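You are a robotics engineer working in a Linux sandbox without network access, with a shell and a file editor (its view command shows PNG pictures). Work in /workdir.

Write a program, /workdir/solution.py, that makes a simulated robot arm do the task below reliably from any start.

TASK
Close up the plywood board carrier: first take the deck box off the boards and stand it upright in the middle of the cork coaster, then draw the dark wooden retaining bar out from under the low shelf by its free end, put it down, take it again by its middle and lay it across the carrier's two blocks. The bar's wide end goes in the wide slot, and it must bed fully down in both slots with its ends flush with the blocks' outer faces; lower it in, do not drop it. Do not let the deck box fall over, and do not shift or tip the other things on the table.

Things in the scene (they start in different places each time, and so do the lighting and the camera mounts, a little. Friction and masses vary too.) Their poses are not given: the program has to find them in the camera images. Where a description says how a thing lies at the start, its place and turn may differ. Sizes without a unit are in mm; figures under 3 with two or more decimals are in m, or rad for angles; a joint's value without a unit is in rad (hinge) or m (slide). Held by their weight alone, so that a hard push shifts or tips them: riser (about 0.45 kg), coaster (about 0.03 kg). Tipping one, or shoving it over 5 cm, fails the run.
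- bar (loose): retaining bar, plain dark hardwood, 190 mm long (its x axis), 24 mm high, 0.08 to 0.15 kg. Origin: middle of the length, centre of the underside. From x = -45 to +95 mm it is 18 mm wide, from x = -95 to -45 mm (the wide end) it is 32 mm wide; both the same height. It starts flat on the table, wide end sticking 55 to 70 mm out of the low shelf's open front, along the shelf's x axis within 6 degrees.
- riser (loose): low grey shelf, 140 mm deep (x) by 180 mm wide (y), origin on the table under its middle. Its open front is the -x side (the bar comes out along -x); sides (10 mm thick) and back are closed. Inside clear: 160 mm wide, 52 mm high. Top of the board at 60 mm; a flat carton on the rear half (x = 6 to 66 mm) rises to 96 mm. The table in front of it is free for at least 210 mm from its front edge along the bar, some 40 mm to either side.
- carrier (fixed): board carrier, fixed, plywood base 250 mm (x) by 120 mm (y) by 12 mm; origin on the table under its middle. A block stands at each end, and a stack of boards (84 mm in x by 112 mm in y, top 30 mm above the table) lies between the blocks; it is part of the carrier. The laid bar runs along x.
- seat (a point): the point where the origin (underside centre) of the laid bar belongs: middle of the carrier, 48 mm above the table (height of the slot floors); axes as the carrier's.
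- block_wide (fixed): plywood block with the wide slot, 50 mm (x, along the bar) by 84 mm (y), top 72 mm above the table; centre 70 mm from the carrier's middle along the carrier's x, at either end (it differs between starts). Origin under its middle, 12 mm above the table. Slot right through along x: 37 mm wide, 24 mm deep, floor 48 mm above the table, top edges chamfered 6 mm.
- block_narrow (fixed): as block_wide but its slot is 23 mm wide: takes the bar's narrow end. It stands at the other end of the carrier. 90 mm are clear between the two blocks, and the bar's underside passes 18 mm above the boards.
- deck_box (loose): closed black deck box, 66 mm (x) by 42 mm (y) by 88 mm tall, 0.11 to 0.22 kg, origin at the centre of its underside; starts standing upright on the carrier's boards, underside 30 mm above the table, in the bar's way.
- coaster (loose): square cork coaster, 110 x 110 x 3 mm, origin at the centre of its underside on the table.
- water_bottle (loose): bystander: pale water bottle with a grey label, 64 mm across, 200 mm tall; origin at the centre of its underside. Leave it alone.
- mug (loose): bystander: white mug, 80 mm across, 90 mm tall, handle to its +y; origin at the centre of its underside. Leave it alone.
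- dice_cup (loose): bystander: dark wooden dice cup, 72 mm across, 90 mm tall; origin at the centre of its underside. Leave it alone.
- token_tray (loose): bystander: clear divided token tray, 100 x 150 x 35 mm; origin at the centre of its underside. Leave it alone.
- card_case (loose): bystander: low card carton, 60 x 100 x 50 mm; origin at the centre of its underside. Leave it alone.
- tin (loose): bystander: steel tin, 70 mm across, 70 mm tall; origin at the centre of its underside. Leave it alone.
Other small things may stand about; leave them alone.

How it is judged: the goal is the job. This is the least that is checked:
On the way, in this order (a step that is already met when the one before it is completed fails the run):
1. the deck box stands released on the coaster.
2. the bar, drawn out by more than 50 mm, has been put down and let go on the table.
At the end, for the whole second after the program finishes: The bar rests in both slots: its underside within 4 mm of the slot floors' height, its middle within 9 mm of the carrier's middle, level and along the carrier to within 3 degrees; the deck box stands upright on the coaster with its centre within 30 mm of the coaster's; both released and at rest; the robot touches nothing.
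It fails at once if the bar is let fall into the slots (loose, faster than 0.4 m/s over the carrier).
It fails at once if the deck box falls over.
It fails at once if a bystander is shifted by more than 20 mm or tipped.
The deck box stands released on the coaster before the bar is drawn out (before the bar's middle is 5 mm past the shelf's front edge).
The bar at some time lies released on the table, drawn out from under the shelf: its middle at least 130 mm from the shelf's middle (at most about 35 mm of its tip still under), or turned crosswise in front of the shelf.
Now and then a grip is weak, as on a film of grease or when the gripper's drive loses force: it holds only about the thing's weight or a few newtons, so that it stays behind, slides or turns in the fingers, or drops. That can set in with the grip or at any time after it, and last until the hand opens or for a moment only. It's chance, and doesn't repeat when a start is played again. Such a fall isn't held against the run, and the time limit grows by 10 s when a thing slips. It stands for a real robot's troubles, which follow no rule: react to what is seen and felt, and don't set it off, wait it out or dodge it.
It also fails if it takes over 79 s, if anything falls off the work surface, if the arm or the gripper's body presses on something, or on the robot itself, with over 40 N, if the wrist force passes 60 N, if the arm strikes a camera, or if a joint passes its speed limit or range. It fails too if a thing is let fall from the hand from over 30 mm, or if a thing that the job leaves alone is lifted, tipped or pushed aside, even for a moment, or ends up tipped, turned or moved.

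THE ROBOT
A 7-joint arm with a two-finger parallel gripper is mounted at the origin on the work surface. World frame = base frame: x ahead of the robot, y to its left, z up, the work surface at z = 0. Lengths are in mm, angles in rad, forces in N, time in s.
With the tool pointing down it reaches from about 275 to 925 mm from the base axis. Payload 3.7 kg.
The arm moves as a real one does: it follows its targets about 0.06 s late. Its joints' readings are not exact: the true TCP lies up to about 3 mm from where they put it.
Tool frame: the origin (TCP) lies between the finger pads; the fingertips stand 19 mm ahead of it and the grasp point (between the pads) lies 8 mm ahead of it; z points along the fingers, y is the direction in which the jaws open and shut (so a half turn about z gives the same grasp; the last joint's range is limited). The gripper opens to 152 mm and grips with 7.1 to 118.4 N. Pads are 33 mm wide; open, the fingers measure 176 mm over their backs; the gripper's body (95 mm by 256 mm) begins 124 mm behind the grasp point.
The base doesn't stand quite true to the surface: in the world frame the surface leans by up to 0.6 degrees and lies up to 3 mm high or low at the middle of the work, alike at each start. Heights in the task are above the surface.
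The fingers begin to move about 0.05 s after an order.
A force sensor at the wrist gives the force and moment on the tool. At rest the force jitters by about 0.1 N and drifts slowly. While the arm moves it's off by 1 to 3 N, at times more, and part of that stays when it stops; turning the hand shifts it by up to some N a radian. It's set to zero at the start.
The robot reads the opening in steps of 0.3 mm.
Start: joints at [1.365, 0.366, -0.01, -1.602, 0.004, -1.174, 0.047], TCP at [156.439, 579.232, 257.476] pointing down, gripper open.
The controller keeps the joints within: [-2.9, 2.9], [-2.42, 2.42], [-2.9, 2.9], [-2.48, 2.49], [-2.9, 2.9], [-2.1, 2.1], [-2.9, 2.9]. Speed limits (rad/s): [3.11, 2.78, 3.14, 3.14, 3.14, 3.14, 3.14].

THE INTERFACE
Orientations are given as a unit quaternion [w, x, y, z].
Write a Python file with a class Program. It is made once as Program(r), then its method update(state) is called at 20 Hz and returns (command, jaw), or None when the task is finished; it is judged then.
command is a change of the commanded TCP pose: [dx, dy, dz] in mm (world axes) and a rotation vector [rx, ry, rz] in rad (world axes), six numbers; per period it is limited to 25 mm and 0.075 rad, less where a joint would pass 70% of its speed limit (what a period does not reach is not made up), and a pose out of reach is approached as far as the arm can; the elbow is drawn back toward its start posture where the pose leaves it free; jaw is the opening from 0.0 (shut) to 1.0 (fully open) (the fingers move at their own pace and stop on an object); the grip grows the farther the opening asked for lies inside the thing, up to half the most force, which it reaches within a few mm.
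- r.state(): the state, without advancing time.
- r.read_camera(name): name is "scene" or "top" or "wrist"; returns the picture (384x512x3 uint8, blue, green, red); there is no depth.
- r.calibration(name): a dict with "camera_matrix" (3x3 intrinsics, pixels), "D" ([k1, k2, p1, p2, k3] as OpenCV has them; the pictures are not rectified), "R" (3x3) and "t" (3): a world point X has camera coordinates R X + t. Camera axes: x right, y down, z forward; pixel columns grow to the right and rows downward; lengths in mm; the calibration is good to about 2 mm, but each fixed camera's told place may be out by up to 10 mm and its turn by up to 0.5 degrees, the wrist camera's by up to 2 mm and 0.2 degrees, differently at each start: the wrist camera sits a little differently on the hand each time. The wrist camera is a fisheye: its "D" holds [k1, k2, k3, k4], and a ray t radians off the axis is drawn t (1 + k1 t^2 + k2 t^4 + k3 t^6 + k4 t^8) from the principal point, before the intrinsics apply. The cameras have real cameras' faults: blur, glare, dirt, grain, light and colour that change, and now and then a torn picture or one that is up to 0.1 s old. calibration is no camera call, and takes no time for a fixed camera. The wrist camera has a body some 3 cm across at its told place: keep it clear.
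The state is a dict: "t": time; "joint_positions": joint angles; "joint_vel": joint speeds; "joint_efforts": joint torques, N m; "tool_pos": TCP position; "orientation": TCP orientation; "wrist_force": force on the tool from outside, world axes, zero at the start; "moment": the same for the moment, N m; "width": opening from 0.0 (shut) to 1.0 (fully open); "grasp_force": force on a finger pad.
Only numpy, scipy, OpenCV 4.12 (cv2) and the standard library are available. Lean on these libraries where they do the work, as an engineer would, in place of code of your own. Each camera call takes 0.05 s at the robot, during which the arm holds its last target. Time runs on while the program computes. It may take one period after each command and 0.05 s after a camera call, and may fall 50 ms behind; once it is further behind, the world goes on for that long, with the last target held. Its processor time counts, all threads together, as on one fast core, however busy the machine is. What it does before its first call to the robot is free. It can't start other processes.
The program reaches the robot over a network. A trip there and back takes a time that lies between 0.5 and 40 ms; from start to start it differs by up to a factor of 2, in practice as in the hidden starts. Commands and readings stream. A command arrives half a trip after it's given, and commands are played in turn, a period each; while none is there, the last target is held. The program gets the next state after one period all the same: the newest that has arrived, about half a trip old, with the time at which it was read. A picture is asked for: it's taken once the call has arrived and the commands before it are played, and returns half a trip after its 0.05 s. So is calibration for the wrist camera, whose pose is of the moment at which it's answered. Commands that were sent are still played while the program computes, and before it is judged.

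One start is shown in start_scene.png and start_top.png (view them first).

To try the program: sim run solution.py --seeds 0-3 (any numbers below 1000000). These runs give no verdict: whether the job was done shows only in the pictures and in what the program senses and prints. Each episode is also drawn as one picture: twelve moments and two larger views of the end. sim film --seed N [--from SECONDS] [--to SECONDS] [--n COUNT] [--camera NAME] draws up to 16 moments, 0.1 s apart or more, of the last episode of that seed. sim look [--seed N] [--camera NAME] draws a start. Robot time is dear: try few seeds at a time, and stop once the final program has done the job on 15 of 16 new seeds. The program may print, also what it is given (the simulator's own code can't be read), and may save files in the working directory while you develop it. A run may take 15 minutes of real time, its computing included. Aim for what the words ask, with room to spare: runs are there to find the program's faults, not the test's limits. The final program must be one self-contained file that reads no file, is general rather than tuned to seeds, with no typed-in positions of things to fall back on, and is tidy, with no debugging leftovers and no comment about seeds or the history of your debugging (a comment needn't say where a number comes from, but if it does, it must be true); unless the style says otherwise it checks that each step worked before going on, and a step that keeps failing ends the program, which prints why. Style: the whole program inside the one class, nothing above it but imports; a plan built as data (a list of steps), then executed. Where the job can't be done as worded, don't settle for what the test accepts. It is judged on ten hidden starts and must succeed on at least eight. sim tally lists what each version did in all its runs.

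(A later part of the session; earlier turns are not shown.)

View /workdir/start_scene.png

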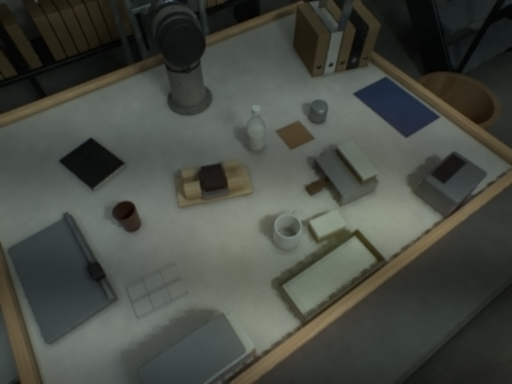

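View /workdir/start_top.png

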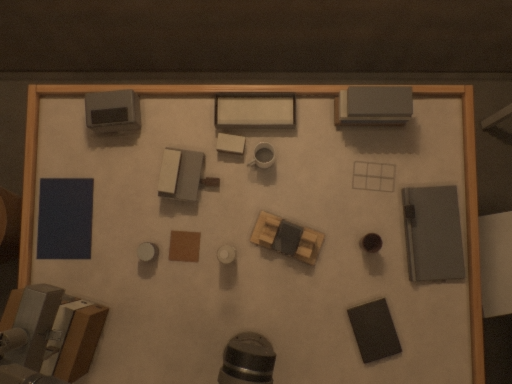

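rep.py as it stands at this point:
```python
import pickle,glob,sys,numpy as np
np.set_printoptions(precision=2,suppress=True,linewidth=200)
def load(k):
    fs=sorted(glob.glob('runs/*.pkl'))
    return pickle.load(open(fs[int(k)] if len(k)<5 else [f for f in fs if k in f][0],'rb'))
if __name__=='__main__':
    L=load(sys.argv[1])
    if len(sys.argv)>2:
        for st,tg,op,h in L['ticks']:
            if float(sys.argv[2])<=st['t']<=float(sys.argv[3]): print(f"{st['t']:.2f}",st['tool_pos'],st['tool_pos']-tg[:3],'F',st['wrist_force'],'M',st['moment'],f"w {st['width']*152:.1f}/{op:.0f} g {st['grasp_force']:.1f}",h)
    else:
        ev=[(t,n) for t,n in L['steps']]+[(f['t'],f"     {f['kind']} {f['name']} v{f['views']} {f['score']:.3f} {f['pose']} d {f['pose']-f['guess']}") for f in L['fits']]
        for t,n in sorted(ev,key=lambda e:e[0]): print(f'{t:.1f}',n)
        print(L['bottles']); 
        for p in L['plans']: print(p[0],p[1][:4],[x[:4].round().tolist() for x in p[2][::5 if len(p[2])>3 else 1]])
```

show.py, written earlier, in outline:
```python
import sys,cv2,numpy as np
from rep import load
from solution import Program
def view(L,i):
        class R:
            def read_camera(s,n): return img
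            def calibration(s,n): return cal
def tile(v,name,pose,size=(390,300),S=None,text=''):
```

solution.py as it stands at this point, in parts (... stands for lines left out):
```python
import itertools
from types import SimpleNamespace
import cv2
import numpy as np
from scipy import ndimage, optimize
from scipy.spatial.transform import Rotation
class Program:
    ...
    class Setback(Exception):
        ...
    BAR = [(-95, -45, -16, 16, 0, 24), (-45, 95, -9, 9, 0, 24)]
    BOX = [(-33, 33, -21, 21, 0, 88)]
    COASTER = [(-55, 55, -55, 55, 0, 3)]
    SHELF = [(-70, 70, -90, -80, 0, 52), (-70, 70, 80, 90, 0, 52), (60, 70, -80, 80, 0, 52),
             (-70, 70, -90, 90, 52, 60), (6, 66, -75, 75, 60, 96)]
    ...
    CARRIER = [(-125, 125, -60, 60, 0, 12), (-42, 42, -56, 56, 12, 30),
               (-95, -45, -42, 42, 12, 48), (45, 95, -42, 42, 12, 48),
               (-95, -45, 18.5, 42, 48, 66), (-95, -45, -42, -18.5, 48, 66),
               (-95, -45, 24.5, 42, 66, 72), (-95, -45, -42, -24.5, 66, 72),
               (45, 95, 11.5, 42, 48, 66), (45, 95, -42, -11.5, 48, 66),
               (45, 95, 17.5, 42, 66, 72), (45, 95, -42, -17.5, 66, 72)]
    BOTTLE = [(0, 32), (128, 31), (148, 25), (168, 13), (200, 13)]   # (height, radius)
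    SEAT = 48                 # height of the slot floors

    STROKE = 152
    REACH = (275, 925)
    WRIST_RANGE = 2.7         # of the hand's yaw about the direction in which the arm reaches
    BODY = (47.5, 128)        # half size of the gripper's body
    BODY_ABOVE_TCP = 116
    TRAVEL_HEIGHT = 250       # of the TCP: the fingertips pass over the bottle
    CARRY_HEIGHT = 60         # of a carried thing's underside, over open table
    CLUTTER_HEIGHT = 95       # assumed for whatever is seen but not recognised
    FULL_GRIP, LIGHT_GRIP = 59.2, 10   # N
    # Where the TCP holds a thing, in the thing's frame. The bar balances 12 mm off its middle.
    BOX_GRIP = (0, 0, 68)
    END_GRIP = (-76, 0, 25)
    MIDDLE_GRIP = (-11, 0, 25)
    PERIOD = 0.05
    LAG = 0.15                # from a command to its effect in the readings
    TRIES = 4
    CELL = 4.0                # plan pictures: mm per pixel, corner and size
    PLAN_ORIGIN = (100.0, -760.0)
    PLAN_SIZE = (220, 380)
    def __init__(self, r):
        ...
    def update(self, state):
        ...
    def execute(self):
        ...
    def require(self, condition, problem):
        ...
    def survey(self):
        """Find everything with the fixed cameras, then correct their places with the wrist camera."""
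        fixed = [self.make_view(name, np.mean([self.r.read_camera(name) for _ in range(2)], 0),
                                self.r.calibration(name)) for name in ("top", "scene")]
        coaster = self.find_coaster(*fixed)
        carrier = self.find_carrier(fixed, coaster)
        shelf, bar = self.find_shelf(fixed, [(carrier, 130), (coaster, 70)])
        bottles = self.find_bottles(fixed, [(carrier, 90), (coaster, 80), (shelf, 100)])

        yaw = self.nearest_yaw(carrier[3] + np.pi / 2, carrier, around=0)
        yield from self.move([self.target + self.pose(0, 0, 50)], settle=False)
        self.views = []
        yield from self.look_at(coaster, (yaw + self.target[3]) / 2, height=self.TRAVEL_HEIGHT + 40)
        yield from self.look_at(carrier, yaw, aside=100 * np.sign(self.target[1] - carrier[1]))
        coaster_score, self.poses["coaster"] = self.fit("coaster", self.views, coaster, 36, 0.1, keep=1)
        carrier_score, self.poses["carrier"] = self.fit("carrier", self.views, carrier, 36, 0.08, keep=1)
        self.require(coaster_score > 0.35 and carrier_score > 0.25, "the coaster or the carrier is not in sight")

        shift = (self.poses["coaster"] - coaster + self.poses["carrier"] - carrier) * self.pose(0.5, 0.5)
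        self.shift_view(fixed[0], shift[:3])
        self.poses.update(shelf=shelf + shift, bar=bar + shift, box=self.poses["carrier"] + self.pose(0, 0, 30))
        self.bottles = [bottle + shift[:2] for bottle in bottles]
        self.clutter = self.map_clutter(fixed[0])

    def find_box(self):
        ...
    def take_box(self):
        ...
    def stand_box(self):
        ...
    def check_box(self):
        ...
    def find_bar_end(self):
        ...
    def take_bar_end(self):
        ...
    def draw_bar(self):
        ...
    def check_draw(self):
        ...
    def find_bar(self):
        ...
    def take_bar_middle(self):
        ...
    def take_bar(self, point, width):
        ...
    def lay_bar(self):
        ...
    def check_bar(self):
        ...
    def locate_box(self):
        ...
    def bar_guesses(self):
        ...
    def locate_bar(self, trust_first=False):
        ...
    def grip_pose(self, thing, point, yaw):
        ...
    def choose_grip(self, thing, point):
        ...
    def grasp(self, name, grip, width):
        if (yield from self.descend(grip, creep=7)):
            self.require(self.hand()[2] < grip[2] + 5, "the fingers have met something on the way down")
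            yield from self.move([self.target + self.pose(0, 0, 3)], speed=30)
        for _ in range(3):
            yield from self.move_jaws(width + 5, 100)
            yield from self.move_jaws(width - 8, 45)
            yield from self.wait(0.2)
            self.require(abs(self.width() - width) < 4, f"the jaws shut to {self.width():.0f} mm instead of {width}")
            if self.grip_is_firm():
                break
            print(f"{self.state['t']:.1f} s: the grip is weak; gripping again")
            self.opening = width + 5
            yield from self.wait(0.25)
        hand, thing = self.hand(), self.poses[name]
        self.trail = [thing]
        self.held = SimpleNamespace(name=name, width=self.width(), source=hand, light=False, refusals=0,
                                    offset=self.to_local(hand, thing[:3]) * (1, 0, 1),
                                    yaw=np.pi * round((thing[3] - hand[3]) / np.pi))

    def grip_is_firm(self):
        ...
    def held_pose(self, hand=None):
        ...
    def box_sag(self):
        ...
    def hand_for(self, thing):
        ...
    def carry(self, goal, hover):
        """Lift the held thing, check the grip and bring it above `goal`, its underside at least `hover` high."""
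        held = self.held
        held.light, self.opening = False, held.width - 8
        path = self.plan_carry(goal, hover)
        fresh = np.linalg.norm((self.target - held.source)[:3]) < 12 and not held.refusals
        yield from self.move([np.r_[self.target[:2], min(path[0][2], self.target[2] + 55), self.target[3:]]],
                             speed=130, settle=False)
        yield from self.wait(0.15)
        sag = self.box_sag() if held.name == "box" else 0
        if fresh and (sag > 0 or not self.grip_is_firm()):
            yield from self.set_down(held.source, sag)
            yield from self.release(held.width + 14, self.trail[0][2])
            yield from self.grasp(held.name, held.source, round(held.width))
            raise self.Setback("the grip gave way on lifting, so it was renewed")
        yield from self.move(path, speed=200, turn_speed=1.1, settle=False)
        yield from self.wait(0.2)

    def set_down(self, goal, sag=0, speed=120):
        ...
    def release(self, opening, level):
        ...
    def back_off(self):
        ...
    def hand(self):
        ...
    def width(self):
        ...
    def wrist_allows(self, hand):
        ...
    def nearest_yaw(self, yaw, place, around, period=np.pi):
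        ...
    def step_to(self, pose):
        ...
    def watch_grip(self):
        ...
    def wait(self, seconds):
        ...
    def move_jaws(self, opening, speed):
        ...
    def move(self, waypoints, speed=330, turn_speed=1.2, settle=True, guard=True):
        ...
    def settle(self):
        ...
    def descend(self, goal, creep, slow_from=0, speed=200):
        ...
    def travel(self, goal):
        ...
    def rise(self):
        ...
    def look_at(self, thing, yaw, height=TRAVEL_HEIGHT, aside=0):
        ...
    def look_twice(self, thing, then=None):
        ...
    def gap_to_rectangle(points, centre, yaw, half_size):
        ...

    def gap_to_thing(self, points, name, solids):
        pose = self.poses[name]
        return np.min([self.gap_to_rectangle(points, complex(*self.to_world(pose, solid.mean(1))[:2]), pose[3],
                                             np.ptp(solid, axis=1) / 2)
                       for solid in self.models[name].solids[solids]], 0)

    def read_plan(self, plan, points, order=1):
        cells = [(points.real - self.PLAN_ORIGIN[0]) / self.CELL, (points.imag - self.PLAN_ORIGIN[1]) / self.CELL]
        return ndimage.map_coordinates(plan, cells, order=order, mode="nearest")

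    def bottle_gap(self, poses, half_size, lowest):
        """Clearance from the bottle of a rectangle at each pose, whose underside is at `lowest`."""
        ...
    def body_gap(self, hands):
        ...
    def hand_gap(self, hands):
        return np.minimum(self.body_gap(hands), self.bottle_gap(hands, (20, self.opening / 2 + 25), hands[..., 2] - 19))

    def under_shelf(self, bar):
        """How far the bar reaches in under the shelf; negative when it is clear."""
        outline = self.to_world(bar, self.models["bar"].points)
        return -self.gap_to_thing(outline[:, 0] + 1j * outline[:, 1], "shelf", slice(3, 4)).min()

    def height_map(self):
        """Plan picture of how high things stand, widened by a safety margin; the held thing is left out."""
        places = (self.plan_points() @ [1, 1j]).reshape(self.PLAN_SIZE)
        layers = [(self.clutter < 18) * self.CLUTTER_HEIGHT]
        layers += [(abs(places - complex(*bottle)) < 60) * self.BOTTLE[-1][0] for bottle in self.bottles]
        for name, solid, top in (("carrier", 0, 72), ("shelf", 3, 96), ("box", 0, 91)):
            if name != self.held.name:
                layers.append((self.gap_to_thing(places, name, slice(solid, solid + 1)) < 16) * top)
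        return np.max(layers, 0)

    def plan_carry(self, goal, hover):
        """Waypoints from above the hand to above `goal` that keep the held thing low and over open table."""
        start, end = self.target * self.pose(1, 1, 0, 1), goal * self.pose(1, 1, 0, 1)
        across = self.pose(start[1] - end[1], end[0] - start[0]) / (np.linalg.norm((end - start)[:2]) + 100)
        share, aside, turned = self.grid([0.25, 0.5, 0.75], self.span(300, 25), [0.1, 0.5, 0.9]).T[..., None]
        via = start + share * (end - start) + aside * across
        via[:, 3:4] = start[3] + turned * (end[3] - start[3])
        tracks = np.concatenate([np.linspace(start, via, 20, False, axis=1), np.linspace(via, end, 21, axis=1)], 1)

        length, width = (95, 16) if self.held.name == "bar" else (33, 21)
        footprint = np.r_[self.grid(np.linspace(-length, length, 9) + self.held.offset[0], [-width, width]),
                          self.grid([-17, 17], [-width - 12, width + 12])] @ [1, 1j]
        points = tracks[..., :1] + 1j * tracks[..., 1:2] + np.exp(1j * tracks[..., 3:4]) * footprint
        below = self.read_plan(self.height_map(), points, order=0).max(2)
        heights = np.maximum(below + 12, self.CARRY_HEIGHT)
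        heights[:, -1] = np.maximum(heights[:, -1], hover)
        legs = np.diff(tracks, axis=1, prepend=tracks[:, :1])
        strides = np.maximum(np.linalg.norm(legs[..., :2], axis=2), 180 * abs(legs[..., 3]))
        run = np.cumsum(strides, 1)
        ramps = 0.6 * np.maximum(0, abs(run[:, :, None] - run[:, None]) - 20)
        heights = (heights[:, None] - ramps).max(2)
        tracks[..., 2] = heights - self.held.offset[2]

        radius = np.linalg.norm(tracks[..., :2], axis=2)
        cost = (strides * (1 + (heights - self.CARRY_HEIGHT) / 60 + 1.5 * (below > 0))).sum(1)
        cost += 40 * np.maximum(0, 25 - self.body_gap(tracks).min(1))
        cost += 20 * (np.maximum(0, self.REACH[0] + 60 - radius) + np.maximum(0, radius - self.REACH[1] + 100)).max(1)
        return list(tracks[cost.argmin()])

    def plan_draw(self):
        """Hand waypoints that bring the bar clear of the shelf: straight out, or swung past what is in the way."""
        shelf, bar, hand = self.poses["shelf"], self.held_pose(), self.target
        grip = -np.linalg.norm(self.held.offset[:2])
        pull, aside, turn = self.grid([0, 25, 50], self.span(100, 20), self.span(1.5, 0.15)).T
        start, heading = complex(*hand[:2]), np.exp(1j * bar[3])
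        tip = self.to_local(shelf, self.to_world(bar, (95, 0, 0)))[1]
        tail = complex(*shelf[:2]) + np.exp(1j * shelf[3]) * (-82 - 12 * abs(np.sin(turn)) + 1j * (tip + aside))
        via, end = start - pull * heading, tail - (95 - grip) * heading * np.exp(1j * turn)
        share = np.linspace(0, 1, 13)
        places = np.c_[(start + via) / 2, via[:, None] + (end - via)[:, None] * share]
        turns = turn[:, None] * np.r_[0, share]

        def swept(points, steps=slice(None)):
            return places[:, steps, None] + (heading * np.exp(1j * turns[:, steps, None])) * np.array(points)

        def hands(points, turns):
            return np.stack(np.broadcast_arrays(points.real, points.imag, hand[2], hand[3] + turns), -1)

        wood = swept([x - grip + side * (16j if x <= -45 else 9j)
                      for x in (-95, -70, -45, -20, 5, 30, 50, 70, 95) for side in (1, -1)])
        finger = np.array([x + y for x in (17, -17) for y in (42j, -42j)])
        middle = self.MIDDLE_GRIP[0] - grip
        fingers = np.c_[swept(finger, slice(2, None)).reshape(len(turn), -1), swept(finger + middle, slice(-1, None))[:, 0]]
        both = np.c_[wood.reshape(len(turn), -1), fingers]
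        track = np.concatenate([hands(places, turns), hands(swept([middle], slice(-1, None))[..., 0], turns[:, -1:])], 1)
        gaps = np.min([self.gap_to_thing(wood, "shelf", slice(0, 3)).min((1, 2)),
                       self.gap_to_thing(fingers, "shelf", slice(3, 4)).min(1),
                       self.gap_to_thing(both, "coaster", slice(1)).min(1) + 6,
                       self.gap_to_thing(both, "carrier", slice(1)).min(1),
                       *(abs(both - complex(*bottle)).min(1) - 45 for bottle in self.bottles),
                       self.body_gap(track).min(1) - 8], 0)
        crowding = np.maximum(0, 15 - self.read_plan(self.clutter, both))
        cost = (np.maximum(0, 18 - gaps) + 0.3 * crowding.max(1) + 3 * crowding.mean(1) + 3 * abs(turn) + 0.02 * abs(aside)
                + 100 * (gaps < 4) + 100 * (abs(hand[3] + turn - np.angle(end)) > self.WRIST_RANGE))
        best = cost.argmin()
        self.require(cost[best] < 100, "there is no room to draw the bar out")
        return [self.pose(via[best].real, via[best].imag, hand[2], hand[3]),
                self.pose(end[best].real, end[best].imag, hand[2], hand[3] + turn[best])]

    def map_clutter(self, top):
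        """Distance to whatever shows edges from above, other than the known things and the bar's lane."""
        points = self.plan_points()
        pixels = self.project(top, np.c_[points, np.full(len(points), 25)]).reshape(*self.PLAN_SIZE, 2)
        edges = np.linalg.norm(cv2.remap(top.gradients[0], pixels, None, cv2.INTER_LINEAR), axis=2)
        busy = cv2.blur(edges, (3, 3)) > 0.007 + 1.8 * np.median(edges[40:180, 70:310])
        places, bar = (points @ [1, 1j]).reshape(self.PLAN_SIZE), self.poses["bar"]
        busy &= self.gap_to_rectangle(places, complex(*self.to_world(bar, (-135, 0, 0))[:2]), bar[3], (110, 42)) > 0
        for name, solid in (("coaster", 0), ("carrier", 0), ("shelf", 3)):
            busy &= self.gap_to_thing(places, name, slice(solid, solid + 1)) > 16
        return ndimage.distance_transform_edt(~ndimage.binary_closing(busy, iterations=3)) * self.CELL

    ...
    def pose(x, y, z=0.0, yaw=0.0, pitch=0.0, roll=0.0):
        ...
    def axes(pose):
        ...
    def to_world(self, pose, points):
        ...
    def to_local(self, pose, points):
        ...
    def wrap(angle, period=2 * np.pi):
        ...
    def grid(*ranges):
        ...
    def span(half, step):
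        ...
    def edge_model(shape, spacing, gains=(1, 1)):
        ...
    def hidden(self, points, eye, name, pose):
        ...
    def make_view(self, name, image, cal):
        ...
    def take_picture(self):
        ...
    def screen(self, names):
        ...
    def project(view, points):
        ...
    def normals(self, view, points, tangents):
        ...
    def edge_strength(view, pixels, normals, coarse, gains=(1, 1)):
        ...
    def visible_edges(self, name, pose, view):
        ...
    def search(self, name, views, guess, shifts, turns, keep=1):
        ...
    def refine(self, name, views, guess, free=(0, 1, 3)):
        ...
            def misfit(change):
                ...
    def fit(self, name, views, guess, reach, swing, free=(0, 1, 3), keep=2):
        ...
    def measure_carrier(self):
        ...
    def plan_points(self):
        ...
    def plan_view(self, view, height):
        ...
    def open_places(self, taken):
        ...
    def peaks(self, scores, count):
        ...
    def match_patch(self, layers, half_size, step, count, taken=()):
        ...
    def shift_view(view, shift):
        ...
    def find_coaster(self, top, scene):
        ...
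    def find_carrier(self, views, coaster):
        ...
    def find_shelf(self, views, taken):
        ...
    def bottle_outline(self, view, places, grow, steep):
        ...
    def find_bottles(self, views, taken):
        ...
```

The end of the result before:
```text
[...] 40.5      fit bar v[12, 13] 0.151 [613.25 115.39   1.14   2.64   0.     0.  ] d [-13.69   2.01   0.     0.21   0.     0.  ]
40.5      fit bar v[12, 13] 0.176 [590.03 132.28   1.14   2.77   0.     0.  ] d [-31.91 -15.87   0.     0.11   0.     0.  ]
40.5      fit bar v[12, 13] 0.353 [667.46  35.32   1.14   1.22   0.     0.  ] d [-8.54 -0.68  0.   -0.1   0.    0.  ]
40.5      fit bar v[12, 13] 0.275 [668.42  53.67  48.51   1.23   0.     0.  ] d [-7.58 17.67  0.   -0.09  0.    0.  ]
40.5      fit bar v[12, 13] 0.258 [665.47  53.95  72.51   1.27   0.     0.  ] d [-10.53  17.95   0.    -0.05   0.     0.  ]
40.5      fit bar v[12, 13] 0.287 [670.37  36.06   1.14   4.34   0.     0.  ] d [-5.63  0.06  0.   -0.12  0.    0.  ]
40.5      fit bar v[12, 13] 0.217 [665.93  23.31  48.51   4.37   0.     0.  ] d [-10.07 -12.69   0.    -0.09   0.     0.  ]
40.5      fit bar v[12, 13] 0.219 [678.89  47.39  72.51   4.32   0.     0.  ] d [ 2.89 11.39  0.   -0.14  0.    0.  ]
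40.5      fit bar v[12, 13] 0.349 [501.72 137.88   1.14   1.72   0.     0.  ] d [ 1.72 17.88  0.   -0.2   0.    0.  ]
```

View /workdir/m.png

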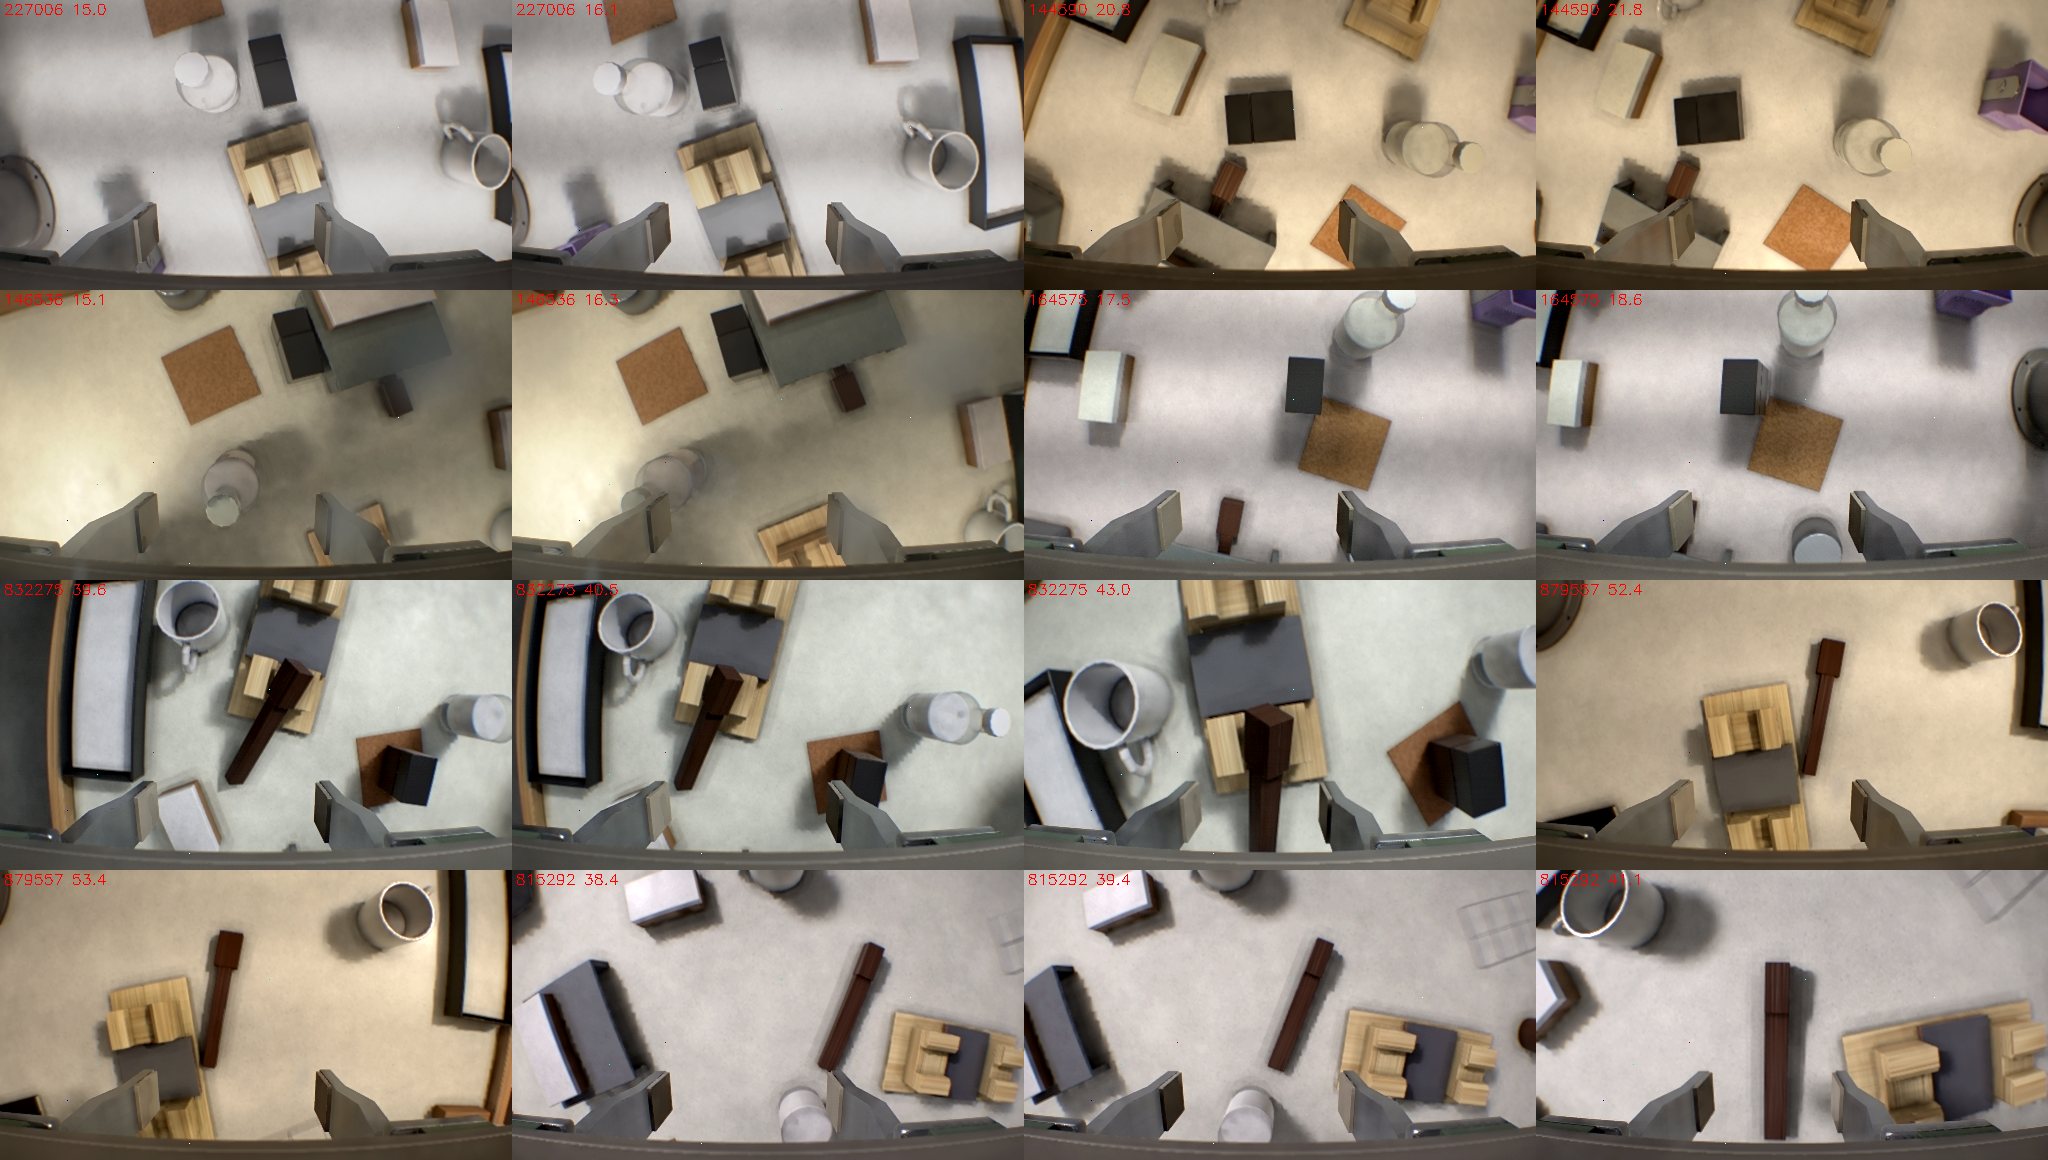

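```bash
cd /workdir; for k in 227006 144590 146536 164575; do python3 rep.py $k | awk '$1>14 && $1<25 && /box/' | cut -c1-100; echo; done
cat > e5.py <<'E'
exec(open('ed.py').read())
rep("CARRY_HEIGHT = 60 ","CARRY_HEIGHT = 48 ")
sub("        for _ in range(3):\n            yield from self.move_jaws(width + 5","        hand, thing = ",'''        for attempt in itertools.count(1):
            yield from self.move_jaws(width + 5, 100)
            yield from self.move_jaws(width - 8, 45)
            yield from self.wait(0.2)
            self.require(abs(self.width() - width) < 4, f"the jaws shut to {self.width():.0f} mm instead of {width}")
            if self.grip_is_firm():
                break
            self.require(attempt < self.TRIES, "the grip stays weak")
            print(f"{self.state['t']:.1f} s: the grip is weak; gripping again")
            self.opening = width + 5
            yield from self.wait(0.25)
''')
rep('''        yield from self.move([np.r_[self.target[:2], min(path[0][2], self.target[2] + 55), self.target[3:]]],
                             speed=130, settle=False)
''','''        lift = self.move([np.r_[self.target[:2], path[0][2], self.target[3:]]], speed=130, settle=False)
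        for command in lift:
            yield command
            if fresh and not self.grip_is_firm():
                break
''')
sub("    def height_map(","    def plan_carry(",'''    def heights_near(self, points, margin):
        """Height of the tallest thing within `margin` of each point, the held thing apart."""
        layers = [(self.read_plan(self.clutter, points) < margin + 4) * self.CLUTTER_HEIGHT]
        layers += [(abs(points - complex(*bottle)) < margin + 44) * self.BOTTLE[-1][0] for bottle in self.bottles]
        for name, solids, top in (("carrier", slice(2, 4), 72), ("shelf", slice(3, 4), 96), ("box", slice(1), 91)):
            if name != self.held.name:
                layers.append((self.gap_to_thing(points, name, solids) < margin) * top)
        return np.max(layers, 0)

''')
sub("        below = self.read_plan(self.height_map()","        ramps = ",'''        legs = np.diff(tracks, axis=1, prepend=tracks[:, :1])
        strides = np.maximum(np.linalg.norm(legs[..., :2], axis=2), 180 * abs(legs[..., 3]))
        run = np.cumsum(strides, 1)
        below = self.heights_near(points, np.minimum(6 + 0.2 * run, 16)[..., None]).max(2)
        heights = np.maximum(below + 12, self.CARRY_HEIGHT)
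        heights[:, -1] = np.maximum(heights[:, -1], hover)
''')
rep("ramps = 0.6 * np.maximum(0, abs(run[:, :, None] - run[:, None]) - 20)","ramps = 0.8 * np.maximum(0, abs(run[:, :, None] - run[:, None]) - 20)")
rep("    def read_plan(self, plan, points, order=1):","    def read_plan(self, plan, points):")
rep("order=order, mode","order=1, mode")
rep("-82 - 12 * abs","-84 - 12 * abs")
sub("    def map_clutter(","        places, bar = ",'''    def map_clutter(self, top, scene):
        """Distance to whatever shows edges from above, other than the known things and the bar's lane.

        Edges that both fixed cameras see alike on the table's plane are shadows or marks, and are left out."""
        points = self.plan_points()
        pixels = self.project(top, np.c_[points, np.zeros(len(points))]).reshape(*self.PLAN_SIZE, 2)
        edges = cv2.blur(np.linalg.norm(cv2.remap(top.gradients[0], pixels, None, cv2.INTER_LINEAR), axis=2), (3, 3))
        above, aside = (np.stack([slope for layer in self.plan_view(view, 0)
                                  for slope in np.gradient(cv2.GaussianBlur(layer, None, 1.3))], -1) for view in (top, scene))
        common, total = (cv2.blur(product.sum(2), (5, 5)) for product in (2 * above * aside, above ** 2 + aside ** 2))
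        busy = (edges > 0.007 + 1.8 * np.median(edges[40:180, 70:310])) & (common < 0.7 * total)
''')
rep("        return ndimage.distance_transform_edt(~ndimage.binary_closing(busy, iterations=3)) * self.CELL",
"        busy = ndimage.binary_closing(ndimage.binary_opening(busy, np.ones((2, 2))), iterations=4)\n        return ndimage.distance_transform_edt(~busy) * self.CELL")
rep("        self.shift_view(fixed[0], shift[:3])\n","        for view in fixed:\n            self.shift_view(view, shift[:3])\n")
rep("self.map_clutter(fixed[0])","self.map_clutter(*fixed)")
save()
E
python3 e5.py; cat > cl2.py <<'E'
from show import *
import glob
o=[]
fs=sorted(glob.glob('data/p0*'))
for f in fs:
    import pickle; d=pickle.load(open(f,'rb'))
    V=[P.make_view(n,np.mean(d[n],0),d['c'+n]) for n in('top','scene')]
    co=P.find_coaster(*V);ca=P.find_carrier(V,co);sh,bar=P.find_shelf(V,[(ca,130),(co,70)])
    P.poses=dict(coaster=co,carrier=ca,shelf=sh,bar=bar); cl=P.map_clutter(*V)
    pts=P.plan_points(); px=P.project(V[0],np.c_[pts,0*pts[:,0]]).reshape(*P.PLAN_SIZE,2)
    im=cv2.remap(d['top'][0],px,None,cv2.INTER_CUBIC); im=np.clip(im/np.median(im,(0,1))*150,0,255).astype(np.uint8)
    im[cl==0,2]=255
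    o.append(cv2.resize(im[::-1,::-1][25:,40:330],None,fx=2.2,fy=2.2))
sheet(o,3)
E
python3 cl2.py
```

View /workdir/m.png

```text
16.1 take the box
16.1      fit box v[6, 7] 0.405 [474.91  96.36   2.95   1.63   0.     0.  ] d [-12.52  57.03   0.   
16.1      fit box v[6, 7] 0.325 [475.3   97.48  31.95   1.63   0.     0.  ] d [-12.13  58.15   0.   
16.9 find the box
19.6 take the box
19.6      fit box v[8, 9] 0.394 [473.8  114.17   2.95   1.63   0.     0.  ] d [-1.11 17.82  0.   -0.
20.3 find the box
23.5 take the box
23.5      fit box v[10, 11] 0.411 [473.98 115.53   2.95   1.65   0.     0.  ] d [0.18 1.36 0.   0.02
24.1 find the box

16.3 stand the box on the coaster
17.1      refine box v[6] 0.570 [ 513.86 -166.15   88.18    2.06    0.      0.  ] d [-0.47 -0.49  1.
19.4 find the box
21.8 take the box
21.8      fit box v[7, 8] 0.434 [588.14 142.17   3.2    3.68   0.     0.  ] d [52.91 29.95  0.    1.
24.9      fit box v[7, 8, 9] 0.333 [588.35 126.96   3.2    5.25   0.     0.  ] d [  0.21 -15.21   0.
24.9      refine box v[9] 0.272 [585.6  129.23   3.2    5.29   0.     0.  ] d [-2.75  2.27  0.    0.

16.3 take the box
16.3      fit box v[6, 7] 0.336 [395.72 283.53   2.01   1.63   0.     0.  ] d [-9.37 72.03  0.    0.
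18.4      fit box v[6, 7, 8] 0.299 [397.36 284.15   2.01   1.58   0.     0.  ] d [ 1.64  0.61  0.   
18.4      refine box v[8] 0.266 [397.09 293.44   2.01   1.5    0.     0.  ] d [-0.27  9.29  0.   -0.
18.9 find the box
21.5 take the box
21.5      fit box v[9, 10] 0.441 [439.01 286.68   2.01   1.55   0.     0.  ] d [41.92 -6.75  0.    0
23.1      fit box v[9, 10, 11] 0.434 [441.58 306.98   2.01   1.51   0.     0.  ] d [ 2.57 20.3   0. 
23.1      refine box v[11] 0.622 [443.02 307.96   2.01   1.57   0.     0.  ] d [1.43 0.98 0.   0.05 

16.1 find the box
18.6 take the box
18.6      fit box v[6, 7] 0.624 [502.06 122.57  -0.35   1.71   0.     0.  ] d [ 22.62 -28.06   0.   
20.0      fit box v[6, 7, 8] 0.590 [502.01 122.92  -0.35   1.72   0.     0.  ] d [-0.05  0.35  0.   
20.0      refine box v[8] 0.563 [502.18 124.3   -0.35   1.7    0.     0.  ] d [ 0.16  1.39  0.   -0.
22.7 stand the box on the coaster
23.5      refine box v[9] 0.522 [503.73 124.6   58.19   1.7    0.     0.  ] d [-0.86 -1.64  4.23  0.
```

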